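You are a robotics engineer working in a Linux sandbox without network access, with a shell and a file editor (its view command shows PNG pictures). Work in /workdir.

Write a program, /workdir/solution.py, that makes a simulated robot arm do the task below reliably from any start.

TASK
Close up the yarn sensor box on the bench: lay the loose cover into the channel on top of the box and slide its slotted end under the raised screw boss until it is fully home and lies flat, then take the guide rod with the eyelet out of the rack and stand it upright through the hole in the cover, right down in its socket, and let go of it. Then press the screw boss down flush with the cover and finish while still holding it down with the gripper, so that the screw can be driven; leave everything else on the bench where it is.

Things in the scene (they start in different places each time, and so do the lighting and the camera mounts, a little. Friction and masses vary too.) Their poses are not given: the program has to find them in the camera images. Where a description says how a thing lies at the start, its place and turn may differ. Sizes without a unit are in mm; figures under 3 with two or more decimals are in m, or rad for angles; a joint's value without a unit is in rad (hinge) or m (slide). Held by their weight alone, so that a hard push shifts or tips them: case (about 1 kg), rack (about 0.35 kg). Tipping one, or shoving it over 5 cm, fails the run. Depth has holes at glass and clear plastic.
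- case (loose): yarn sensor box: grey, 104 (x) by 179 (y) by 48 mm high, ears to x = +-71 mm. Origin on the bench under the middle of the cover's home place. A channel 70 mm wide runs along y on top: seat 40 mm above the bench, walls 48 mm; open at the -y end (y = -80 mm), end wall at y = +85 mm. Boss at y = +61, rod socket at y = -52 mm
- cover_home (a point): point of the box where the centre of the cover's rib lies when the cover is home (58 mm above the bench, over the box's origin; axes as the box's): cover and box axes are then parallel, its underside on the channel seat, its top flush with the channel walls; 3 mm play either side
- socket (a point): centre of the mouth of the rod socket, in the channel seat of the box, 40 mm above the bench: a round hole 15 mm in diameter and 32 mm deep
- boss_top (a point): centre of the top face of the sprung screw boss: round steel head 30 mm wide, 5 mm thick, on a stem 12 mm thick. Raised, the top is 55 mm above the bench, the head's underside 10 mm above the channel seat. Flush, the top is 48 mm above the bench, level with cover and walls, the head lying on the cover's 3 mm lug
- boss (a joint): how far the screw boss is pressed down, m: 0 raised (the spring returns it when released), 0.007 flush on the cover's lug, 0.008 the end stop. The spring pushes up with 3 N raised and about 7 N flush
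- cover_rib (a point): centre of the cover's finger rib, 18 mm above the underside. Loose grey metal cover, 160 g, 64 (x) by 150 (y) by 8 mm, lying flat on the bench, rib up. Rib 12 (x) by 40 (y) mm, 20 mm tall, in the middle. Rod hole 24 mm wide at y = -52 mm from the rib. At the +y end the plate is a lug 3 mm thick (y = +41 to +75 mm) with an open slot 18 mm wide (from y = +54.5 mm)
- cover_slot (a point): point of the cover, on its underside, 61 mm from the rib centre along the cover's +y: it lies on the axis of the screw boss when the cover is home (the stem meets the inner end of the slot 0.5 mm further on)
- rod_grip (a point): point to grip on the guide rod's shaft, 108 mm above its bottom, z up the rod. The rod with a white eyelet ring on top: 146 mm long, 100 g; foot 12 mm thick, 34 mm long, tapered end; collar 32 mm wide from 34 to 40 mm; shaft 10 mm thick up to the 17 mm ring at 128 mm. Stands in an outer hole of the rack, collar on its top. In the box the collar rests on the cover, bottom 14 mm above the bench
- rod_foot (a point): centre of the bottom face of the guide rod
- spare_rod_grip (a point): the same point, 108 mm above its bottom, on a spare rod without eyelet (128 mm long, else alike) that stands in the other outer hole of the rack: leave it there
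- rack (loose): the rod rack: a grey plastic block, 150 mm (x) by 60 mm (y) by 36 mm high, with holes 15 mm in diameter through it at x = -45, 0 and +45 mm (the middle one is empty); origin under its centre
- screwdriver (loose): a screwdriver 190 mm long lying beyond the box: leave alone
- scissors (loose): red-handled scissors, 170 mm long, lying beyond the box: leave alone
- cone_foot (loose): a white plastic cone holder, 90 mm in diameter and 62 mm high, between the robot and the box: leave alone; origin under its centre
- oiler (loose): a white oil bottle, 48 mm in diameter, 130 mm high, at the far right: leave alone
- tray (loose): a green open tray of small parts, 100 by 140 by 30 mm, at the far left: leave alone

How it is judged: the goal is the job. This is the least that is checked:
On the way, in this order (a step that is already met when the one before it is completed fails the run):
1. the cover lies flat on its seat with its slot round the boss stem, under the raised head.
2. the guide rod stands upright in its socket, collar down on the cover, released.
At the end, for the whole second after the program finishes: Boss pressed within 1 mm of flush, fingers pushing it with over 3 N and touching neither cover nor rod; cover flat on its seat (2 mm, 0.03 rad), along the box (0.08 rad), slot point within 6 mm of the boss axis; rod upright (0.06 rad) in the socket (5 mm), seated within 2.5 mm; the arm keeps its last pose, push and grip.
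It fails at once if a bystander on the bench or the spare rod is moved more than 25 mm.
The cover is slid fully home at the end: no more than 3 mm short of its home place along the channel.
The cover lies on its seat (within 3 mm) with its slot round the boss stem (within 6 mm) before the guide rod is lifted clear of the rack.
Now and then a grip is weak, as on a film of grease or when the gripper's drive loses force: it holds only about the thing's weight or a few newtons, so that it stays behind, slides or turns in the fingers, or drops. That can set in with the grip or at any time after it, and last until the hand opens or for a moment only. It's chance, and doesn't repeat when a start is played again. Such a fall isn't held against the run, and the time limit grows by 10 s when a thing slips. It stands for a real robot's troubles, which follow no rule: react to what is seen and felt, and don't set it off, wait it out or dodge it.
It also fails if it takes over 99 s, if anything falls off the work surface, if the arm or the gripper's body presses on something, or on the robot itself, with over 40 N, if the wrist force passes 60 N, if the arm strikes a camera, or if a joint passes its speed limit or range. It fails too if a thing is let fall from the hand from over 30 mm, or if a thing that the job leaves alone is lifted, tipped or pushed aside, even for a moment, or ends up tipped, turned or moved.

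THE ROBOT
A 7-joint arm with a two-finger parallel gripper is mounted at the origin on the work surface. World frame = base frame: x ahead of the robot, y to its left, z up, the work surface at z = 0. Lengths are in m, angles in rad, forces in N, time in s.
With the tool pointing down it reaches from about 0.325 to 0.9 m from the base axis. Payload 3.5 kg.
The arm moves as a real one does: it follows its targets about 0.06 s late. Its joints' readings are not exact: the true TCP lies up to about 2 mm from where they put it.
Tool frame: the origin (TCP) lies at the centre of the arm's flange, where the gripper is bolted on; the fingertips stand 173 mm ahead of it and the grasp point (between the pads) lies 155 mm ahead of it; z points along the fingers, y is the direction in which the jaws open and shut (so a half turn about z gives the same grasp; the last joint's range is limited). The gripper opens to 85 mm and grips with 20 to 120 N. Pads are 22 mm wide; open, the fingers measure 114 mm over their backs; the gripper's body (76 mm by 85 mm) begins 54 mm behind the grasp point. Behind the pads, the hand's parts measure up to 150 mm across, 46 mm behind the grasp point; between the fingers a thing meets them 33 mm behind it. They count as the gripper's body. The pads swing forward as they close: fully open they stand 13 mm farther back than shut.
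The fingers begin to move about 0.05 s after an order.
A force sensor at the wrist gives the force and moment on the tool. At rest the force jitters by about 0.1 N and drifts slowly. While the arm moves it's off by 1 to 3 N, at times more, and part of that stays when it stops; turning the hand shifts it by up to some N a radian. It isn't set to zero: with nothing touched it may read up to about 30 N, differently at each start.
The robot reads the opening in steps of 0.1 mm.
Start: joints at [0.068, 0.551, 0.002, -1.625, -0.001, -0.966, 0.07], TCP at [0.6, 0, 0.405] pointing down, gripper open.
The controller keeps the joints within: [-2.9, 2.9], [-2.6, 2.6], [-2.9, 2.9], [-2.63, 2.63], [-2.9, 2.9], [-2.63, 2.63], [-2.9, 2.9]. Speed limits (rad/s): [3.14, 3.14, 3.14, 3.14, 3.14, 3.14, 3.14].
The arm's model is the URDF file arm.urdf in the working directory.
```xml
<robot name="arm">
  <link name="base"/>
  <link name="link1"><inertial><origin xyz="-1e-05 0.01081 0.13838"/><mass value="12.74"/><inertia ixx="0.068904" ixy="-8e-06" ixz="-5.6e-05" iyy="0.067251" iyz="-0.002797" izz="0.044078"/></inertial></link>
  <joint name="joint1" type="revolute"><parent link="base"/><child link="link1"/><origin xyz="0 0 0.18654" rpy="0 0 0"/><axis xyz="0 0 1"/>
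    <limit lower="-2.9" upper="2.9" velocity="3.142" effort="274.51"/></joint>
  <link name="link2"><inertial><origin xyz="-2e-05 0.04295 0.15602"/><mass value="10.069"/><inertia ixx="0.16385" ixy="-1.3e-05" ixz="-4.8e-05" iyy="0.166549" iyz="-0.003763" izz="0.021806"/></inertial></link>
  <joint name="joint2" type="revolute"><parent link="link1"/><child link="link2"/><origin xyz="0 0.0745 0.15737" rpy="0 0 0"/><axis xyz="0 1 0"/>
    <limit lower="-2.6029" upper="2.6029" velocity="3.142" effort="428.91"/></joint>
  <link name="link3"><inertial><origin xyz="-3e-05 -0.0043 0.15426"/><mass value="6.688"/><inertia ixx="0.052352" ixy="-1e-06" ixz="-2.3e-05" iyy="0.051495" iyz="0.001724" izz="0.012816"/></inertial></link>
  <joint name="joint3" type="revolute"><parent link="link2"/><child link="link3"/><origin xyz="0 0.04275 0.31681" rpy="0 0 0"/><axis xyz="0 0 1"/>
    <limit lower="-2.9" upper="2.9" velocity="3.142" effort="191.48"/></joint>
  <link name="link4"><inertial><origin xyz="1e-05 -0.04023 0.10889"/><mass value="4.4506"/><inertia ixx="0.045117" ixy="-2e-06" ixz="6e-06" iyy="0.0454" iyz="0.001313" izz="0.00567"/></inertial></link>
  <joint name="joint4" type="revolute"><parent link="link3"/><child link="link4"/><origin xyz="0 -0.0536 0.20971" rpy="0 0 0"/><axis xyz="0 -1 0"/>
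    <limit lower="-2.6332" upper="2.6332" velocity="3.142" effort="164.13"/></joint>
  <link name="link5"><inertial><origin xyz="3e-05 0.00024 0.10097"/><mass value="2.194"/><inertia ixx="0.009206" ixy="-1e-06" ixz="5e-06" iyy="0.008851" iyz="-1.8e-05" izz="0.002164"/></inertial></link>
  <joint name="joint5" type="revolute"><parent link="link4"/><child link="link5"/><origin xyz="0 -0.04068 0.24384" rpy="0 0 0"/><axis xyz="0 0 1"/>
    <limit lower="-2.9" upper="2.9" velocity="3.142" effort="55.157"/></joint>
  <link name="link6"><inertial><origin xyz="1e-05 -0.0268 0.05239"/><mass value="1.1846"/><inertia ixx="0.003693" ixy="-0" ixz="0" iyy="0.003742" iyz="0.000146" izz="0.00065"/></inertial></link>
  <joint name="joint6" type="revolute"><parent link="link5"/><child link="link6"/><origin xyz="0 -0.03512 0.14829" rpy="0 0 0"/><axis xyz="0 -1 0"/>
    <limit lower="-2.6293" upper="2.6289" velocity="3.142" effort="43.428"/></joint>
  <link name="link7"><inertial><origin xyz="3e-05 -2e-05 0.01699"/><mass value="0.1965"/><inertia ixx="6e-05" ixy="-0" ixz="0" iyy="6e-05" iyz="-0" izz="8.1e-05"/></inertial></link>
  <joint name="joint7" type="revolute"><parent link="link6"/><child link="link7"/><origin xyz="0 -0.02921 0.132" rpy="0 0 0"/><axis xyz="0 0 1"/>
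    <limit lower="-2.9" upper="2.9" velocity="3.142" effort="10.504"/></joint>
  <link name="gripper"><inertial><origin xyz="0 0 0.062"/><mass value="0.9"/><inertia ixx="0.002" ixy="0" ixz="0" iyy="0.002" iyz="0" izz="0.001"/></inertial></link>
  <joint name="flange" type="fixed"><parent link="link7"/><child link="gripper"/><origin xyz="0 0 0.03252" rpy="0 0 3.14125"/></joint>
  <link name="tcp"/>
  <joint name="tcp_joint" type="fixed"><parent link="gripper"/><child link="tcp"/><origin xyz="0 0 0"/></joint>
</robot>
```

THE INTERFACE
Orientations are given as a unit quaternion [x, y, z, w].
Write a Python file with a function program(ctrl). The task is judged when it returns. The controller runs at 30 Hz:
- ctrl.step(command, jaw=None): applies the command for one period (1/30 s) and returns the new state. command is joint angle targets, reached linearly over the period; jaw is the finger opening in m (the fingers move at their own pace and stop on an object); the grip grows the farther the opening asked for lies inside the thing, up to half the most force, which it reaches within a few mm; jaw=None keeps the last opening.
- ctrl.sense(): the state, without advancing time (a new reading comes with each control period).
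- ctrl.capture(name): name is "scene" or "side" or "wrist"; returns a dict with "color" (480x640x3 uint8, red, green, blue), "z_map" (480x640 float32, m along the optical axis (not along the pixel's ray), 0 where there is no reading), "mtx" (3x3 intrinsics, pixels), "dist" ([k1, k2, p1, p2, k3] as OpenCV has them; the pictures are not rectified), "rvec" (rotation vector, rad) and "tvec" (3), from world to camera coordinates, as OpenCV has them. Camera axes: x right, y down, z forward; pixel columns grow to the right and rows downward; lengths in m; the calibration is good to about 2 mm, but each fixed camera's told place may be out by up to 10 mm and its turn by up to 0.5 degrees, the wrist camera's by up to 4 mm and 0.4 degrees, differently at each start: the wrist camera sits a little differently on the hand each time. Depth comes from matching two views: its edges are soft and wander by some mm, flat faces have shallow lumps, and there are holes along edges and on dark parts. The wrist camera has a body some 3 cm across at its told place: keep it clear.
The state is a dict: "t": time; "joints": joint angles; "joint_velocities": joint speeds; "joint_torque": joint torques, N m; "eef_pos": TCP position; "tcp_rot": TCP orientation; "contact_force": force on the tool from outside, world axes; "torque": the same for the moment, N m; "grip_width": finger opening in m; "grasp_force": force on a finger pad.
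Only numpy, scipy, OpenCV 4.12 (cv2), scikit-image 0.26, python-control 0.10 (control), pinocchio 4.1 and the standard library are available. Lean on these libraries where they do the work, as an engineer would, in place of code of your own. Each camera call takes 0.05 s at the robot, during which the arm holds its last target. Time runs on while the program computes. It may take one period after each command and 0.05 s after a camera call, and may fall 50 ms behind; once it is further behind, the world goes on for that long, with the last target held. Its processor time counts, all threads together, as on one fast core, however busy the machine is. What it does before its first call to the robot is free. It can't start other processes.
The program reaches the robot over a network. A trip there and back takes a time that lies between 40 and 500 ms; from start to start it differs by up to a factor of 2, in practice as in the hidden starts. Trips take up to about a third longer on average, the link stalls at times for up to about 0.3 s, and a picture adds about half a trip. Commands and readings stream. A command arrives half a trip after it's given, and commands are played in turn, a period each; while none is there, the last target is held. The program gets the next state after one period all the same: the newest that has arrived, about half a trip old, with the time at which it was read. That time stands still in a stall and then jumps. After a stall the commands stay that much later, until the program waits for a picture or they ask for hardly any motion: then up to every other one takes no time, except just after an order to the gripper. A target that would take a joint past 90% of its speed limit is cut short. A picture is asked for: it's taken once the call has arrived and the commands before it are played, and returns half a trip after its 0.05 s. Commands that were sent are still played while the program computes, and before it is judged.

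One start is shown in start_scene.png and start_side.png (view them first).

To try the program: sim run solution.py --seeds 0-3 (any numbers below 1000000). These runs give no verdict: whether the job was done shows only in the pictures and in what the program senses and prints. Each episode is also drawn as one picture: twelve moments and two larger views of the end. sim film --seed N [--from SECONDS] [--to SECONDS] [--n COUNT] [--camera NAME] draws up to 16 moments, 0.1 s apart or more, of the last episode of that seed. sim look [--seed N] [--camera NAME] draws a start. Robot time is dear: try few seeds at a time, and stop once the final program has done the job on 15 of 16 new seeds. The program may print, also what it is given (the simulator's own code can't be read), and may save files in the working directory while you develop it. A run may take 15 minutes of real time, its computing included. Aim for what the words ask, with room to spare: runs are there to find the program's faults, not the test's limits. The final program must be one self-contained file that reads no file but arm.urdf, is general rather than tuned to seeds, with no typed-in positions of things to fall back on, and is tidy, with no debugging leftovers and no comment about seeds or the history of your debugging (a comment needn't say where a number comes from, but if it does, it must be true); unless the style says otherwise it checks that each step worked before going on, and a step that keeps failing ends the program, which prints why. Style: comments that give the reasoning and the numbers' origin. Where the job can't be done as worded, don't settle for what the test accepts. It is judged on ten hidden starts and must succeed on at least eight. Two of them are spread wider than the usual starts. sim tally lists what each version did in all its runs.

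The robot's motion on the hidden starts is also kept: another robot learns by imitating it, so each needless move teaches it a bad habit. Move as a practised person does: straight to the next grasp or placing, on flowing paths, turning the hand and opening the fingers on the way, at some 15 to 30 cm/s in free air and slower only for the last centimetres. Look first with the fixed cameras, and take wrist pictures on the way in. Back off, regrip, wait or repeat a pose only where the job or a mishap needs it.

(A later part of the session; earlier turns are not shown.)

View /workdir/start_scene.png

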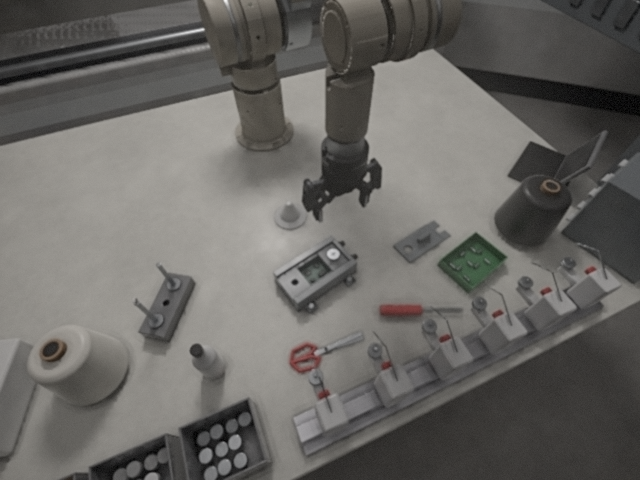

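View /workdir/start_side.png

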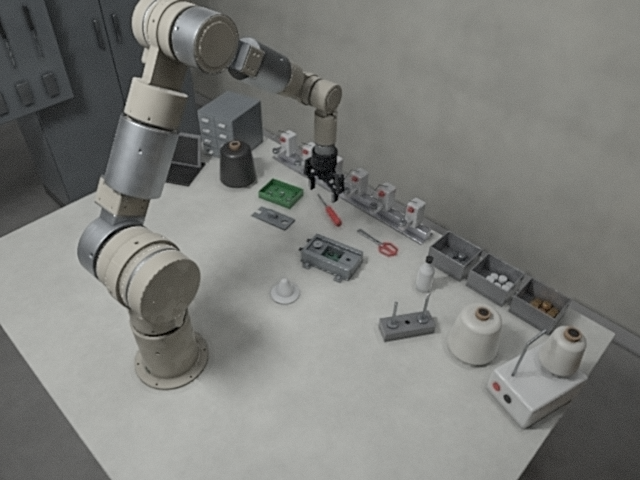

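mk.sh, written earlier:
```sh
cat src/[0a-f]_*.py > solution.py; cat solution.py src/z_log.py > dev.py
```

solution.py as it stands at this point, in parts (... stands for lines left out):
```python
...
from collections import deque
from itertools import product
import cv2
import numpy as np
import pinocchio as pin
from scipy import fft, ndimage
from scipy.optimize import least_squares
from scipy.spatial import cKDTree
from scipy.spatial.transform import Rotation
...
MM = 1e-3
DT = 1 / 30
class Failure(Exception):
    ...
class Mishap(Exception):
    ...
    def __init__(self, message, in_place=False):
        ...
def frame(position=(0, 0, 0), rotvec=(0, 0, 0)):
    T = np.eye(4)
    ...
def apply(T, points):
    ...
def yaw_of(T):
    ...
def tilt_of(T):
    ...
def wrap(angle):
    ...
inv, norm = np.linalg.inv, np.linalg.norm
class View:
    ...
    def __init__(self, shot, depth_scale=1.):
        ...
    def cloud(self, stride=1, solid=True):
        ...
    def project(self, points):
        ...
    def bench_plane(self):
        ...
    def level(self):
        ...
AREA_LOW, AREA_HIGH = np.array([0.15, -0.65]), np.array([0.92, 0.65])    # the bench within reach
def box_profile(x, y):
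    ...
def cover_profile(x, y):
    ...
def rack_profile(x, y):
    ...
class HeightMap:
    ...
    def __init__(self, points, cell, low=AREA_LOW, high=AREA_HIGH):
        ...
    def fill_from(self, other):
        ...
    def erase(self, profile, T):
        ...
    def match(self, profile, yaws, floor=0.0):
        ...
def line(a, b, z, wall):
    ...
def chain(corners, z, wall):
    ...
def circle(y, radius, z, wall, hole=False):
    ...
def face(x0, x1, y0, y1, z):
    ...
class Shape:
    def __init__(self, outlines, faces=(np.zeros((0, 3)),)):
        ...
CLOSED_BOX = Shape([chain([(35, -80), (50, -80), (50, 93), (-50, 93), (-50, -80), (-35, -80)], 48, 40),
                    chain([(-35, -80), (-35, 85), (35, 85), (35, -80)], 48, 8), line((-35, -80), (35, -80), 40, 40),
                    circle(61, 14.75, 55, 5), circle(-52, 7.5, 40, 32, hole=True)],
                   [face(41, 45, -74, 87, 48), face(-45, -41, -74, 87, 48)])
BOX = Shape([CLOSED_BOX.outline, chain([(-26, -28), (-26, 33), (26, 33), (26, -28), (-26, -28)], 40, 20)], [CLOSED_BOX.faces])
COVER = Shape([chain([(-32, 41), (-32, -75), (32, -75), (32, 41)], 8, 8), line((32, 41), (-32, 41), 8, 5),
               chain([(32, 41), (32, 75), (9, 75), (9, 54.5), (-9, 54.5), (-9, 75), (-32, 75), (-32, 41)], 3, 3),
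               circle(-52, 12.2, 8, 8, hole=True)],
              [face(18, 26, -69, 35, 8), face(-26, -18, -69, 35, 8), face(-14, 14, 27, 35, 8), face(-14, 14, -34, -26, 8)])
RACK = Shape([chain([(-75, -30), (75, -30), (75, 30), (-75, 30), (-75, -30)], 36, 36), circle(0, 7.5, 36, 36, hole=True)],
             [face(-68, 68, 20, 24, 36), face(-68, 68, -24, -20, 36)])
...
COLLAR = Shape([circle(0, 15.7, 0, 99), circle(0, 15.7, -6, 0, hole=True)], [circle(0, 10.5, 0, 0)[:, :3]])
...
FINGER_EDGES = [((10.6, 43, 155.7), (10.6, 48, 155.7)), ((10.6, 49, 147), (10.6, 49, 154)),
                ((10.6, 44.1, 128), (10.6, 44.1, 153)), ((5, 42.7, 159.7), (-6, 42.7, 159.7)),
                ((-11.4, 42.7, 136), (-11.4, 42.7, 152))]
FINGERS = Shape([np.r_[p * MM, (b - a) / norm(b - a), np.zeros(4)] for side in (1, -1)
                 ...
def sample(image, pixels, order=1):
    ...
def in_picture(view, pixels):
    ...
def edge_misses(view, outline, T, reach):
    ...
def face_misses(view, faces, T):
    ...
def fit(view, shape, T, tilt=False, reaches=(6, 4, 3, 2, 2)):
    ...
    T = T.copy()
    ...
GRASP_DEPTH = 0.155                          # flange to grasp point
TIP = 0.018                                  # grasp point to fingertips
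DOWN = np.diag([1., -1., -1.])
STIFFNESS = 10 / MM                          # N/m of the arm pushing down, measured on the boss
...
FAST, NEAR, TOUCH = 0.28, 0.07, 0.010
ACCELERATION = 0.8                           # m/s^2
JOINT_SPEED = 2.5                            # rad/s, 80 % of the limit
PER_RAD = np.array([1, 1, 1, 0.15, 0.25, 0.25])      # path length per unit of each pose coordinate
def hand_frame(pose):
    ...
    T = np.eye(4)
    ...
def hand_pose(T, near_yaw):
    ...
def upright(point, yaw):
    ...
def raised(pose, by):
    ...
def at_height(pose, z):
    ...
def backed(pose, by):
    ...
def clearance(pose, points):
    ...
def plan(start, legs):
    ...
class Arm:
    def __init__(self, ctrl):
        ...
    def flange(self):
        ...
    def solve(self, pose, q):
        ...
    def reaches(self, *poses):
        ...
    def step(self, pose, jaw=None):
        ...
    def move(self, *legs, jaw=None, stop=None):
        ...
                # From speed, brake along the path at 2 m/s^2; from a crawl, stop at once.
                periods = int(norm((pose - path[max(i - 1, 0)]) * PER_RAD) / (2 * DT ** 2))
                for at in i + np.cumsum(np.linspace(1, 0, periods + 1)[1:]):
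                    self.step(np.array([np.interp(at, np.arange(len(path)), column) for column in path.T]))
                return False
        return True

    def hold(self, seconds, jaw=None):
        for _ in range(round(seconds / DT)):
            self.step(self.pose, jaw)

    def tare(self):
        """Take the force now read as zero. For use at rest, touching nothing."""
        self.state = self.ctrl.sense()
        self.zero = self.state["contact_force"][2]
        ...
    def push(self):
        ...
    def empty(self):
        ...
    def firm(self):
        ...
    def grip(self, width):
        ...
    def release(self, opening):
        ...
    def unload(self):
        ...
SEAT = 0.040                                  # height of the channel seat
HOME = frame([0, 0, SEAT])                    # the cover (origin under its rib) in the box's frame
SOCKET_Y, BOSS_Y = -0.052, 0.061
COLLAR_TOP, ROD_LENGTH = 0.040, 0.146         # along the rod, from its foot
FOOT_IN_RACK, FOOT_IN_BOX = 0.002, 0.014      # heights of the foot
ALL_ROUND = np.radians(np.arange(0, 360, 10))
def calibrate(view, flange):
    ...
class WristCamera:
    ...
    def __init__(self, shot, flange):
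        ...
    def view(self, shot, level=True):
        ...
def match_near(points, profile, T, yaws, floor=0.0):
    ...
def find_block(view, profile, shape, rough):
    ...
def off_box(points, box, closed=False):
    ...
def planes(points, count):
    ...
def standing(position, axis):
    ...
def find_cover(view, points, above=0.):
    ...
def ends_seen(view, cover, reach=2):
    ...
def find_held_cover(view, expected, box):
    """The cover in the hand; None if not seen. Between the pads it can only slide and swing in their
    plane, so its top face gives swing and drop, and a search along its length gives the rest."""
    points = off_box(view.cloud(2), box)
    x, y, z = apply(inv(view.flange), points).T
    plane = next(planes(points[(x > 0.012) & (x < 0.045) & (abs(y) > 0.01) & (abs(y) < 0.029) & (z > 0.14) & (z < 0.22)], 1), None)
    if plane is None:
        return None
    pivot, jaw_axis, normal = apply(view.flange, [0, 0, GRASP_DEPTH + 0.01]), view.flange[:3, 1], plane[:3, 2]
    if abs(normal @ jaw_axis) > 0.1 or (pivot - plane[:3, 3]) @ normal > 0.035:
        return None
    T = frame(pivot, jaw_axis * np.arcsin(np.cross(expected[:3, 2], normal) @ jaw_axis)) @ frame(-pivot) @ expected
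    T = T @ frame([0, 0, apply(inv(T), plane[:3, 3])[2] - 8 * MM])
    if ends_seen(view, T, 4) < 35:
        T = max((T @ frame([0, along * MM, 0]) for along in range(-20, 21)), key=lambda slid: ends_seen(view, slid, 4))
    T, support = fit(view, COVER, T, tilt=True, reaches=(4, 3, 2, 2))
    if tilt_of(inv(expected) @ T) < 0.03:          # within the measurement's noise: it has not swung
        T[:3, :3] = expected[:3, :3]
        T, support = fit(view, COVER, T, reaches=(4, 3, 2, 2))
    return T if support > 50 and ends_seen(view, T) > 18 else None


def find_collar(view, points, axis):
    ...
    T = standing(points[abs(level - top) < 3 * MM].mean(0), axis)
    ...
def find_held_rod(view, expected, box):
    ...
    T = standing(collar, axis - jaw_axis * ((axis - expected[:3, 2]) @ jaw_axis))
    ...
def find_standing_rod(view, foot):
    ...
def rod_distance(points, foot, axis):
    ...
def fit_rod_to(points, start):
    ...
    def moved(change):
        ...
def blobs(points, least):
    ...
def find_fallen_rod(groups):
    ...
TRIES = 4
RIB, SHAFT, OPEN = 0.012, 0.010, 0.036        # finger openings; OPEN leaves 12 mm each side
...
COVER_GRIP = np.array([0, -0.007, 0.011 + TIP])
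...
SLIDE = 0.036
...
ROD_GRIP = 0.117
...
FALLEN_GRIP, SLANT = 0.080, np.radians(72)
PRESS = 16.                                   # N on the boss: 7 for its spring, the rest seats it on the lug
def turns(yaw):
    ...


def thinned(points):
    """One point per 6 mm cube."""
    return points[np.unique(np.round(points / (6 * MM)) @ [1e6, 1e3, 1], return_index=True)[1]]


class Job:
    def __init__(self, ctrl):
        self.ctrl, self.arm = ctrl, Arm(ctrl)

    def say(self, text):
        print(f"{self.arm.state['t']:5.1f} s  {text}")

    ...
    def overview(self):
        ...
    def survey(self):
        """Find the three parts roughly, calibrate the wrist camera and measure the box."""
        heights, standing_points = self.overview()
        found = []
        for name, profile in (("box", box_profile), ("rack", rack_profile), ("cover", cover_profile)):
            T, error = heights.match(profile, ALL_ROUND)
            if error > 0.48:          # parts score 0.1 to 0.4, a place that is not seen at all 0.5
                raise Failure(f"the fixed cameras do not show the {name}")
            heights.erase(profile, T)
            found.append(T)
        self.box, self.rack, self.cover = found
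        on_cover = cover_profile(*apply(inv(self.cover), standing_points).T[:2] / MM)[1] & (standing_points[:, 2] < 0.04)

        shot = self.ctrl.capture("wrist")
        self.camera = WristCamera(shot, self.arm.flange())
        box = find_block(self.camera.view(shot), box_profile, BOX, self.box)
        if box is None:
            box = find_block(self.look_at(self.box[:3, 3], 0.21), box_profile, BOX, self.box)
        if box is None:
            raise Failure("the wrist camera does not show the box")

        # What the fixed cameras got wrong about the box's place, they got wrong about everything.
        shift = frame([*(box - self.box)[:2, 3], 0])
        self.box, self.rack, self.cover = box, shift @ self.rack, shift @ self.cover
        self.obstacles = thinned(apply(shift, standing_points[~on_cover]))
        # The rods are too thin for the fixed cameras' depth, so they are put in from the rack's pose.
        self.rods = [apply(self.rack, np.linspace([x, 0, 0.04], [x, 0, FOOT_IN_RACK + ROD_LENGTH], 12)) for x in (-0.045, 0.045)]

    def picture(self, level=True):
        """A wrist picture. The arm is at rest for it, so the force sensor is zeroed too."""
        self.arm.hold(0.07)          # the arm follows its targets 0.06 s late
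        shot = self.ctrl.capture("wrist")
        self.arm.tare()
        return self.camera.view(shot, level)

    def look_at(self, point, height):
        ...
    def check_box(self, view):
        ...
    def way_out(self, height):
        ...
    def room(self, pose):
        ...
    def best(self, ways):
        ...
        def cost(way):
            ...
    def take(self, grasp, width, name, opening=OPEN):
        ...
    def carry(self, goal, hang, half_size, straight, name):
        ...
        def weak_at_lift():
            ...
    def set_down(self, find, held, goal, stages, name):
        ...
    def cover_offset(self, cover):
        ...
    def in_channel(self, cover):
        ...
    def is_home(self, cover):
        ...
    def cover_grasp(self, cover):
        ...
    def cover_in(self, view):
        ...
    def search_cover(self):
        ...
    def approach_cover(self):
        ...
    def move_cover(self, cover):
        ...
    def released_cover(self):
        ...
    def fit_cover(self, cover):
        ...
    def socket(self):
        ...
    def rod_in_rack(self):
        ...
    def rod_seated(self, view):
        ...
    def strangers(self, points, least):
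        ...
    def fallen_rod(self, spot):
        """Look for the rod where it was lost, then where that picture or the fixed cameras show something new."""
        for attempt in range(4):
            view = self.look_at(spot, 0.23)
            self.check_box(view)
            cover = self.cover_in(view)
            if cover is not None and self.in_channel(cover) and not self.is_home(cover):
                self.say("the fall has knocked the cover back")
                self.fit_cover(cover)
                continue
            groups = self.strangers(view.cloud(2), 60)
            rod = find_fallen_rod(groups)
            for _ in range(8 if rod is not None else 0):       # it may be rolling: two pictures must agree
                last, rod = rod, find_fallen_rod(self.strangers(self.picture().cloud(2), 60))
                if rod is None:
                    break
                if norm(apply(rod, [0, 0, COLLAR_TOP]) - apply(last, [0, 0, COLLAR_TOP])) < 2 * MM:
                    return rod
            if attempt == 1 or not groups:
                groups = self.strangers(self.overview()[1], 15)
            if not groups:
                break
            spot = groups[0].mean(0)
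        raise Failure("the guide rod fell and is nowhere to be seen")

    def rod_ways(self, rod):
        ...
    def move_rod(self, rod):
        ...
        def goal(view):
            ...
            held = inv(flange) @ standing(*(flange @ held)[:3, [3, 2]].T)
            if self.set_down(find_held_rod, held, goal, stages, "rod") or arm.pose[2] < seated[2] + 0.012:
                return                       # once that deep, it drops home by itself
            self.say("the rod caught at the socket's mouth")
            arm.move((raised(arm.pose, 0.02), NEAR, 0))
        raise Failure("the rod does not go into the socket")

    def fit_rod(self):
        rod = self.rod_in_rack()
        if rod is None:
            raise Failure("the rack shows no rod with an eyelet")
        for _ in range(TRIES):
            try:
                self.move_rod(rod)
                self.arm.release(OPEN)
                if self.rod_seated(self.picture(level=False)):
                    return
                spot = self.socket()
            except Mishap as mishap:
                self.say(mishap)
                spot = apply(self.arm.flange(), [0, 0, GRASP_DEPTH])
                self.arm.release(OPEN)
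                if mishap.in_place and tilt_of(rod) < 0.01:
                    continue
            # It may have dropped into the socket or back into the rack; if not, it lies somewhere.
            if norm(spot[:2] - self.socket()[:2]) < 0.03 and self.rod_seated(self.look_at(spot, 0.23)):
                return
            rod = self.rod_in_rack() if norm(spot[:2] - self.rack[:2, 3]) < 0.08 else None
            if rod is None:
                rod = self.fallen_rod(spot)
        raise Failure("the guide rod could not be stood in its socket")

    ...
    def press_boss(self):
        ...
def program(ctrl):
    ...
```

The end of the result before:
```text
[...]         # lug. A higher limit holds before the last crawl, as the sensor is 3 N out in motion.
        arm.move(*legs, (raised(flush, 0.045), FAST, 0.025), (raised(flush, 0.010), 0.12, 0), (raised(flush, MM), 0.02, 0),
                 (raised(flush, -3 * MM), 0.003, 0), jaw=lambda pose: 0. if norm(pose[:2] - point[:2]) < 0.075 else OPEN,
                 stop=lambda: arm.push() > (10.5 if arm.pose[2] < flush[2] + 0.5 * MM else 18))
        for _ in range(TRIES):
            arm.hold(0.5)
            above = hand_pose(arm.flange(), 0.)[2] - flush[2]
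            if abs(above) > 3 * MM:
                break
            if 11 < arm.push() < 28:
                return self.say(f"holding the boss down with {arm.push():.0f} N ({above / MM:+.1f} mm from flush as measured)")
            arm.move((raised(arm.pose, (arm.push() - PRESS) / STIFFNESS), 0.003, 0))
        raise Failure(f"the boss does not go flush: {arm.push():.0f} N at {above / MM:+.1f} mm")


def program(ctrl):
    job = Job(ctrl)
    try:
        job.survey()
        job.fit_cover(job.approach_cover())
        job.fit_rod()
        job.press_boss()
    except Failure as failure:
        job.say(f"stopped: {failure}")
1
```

```bash
cd /workdir; python3 - <<'E'
def rep(s,a,b):
    assert a in s,a
    return s.replace(a,b)
s=open('src/f_job.py').read()
s=rep(s,'''        if rod is None:
            raise Failure("the rack shows''','''        if rod is None:          # the arm may have hidden the rack at the start, and has moved since
            heights = self.overview()[0]
            heights.erase(box_profile, self.box)
            self.rack = heights.match(rack_profile, ALL_ROUND)[0]
            self.rods = rods_in(self.rack)
            rod = self.rod_in_rack()
        if rod is None:
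            raise Failure("the rack shows''')
a=s.index("        # The rods are too thin");b=s.index("\n    def picture")
s=s[:a]+"        self.rods = rods_in(self.rack)\n"+s[b:]
s=rep(s,"class Job:",'''def rods_in(rack):
    """Points along the two rods, as obstacles: they are too thin for the fixed cameras' depth."""
    return [apply(rack, np.linspace([x, 0, 0.04], [x, 0, FOOT_IN_RACK + ROD_LENGTH], 12)) for x in (-0.045, 0.045)]


class Job:''')
s=rep(s,"self.rack[:2, 3]) < 0.08 else","self.rack[:2, 3]) < 0.22 else")
s=rep(s,"# It may have dropped into the socket or back into the rack; if not, it lies somewhere.","# It may have dropped into the socket, or stayed in the rack while the hand went on for the\n            # link's delay; if neither, it lies somewhere.")
s=rep(s,'''    def fit_rod(self):
''','''    def fit_rod(self):
        """Bring the guide rod from the rack into its socket, let go, and see that it is seated."""
''')
open('src/f_job.py','w').write(s)
s=open('src/d_arm.py').read()
s=rep(s,'''seconds, jaw=None):
        for _ in range(round(seconds / DT)):
            self.step(self.pose, jaw)''','''seconds):
        for _ in range(round(seconds / DT)):
            self.step(self.pose)''')
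open('src/d_arm.py','w').write(s)
s=open('src/e_find.py').read()
s=rep(s,"    plane = next(planes(points[(x > 0.012) & (x < 0.045) & (abs(y) > 0.01) & (abs(y) < 0.029) & (z > 0.14) & (z < 0.22)], 1), None)","    beside_rib = (x > 0.012) & (x < 0.045) & (abs(y) > 0.01) & (abs(y) < 0.029) & (z > 0.14) & (z < 0.22)\n    plane = next(planes(points[beside_rib], 1), None)")
open('src/e_find.py','w').write(s)
E
sh mk.sh; sim run solution.py --seeds 100-105
```

```text
seed 100: ran (21.72 s, 0.47 s of it while the program computed)
  peaks (forces smoothed over 0.04 s; joint_speed as a share of its limit): {'wrist_N': 16.0, 'joint_speed': 0.21}
  printed:
      9.3 s  the cover is home (-0.7 mm along the channel, -0.1 mm across)
     17.2 s  the rod is seated (0.5 mm off centre, -0.5 mm in height)
     20.3 s  holding the boss down with 16 N (-0.8 mm from flush as measured)
seed 101: ran (26.35 s, 0.45 s of it while the program computed)
  peaks (forces smoothed over 0.04 s; joint_speed as a share of its limit): {'wrist_N': 14.99, 'joint_speed': 0.4}
  printed:
      6.2 s  the grip on the cover went weak, so it was put back
     12.1 s  the cover is home (-0.7 mm along the channel, +0.1 mm across)
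     20.8 s  the rod is seated (0.6 mm off centre, -0.5 mm in height)
     24.9 s  holding the boss down with 15 N (-1.7 mm from flush as measured)
seed 102: ran (21.99 s, 0.46 s of it while the program computed)
  peaks (forces smoothed over 0.04 s; joint_speed as a share of its limit): {'wrist_N': 15.78, 'joint_speed': 0.45}
  printed:
      8.2 s  the cover is home (-0.1 mm along the channel, +0.3 mm across)
     17.6 s  the rod is seated (0.2 mm off centre, -0.2 mm in height)
     20.6 s  holding the boss down with 16 N (-0.7 mm from flush as measured)
seed 103: ran (24.78 s, 0.5 s of it while the program computed)
  peaks (forces smoothed over 0.04 s; joint_speed as a share of its limit): {'wrist_N': 15.94, 'joint_speed': 0.61}
  printed:
     10.4 s  the cover is home (-0.3 mm along the channel, -0.0 mm across)
     20.2 s  the rod is seated (0.3 mm off centre, -0.9 mm in height)
     23.3 s  holding the boss down with 16 N (-0.8 mm from flush as measured)
seed 104: ran (25.03 s, 0.43 s of it while the program computed)
  peaks (forces smoothed over 0.04 s; joint_speed as a share of its limit): {'wrist_N': 15.25, 'joint_speed': 0.6}
  printed:
      9.6 s  the cover is home (+0.1 mm along the channel, -0.1 mm across)
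     20.4 s  the rod is seated (0.6 mm off centre, -0.7 mm in height)
     23.6 s  holding the boss down with 15 N (-1.1 mm from flush as measured)
seed 105: ran (23.48 s, 0.43 s of it while the program computed)
  peaks (forces smoothed over 0.04 s; joint_speed as a share of its limit): {'wrist_N': 16.07, 'joint_speed': 0.6}
  printed:
      8.7 s  the cover is home (+0.0 mm along the channel, +0.1 mm across)
     19.0 s  the rod is seated (0.6 mm off centre, -0.6 mm in height)
     22.1 s  holding the boss down with 16 N (-0.8 mm from flush as measured)
seed 100 drawn, picture: /workdir/pics/film_35_100.png
seed 101 drawn, picture: /workdir/pics/film_35_101.png
seed 102 drawn, picture: /workdir/pics/film_35_102.png
seed 103 drawn, picture: /workdir/pics/film_35_103.png
seed 104 drawn, picture: /workdir/pics/film_35_104.png
seed 105 drawn, picture: /workdir/pics/film_35_105.png
6 run
```

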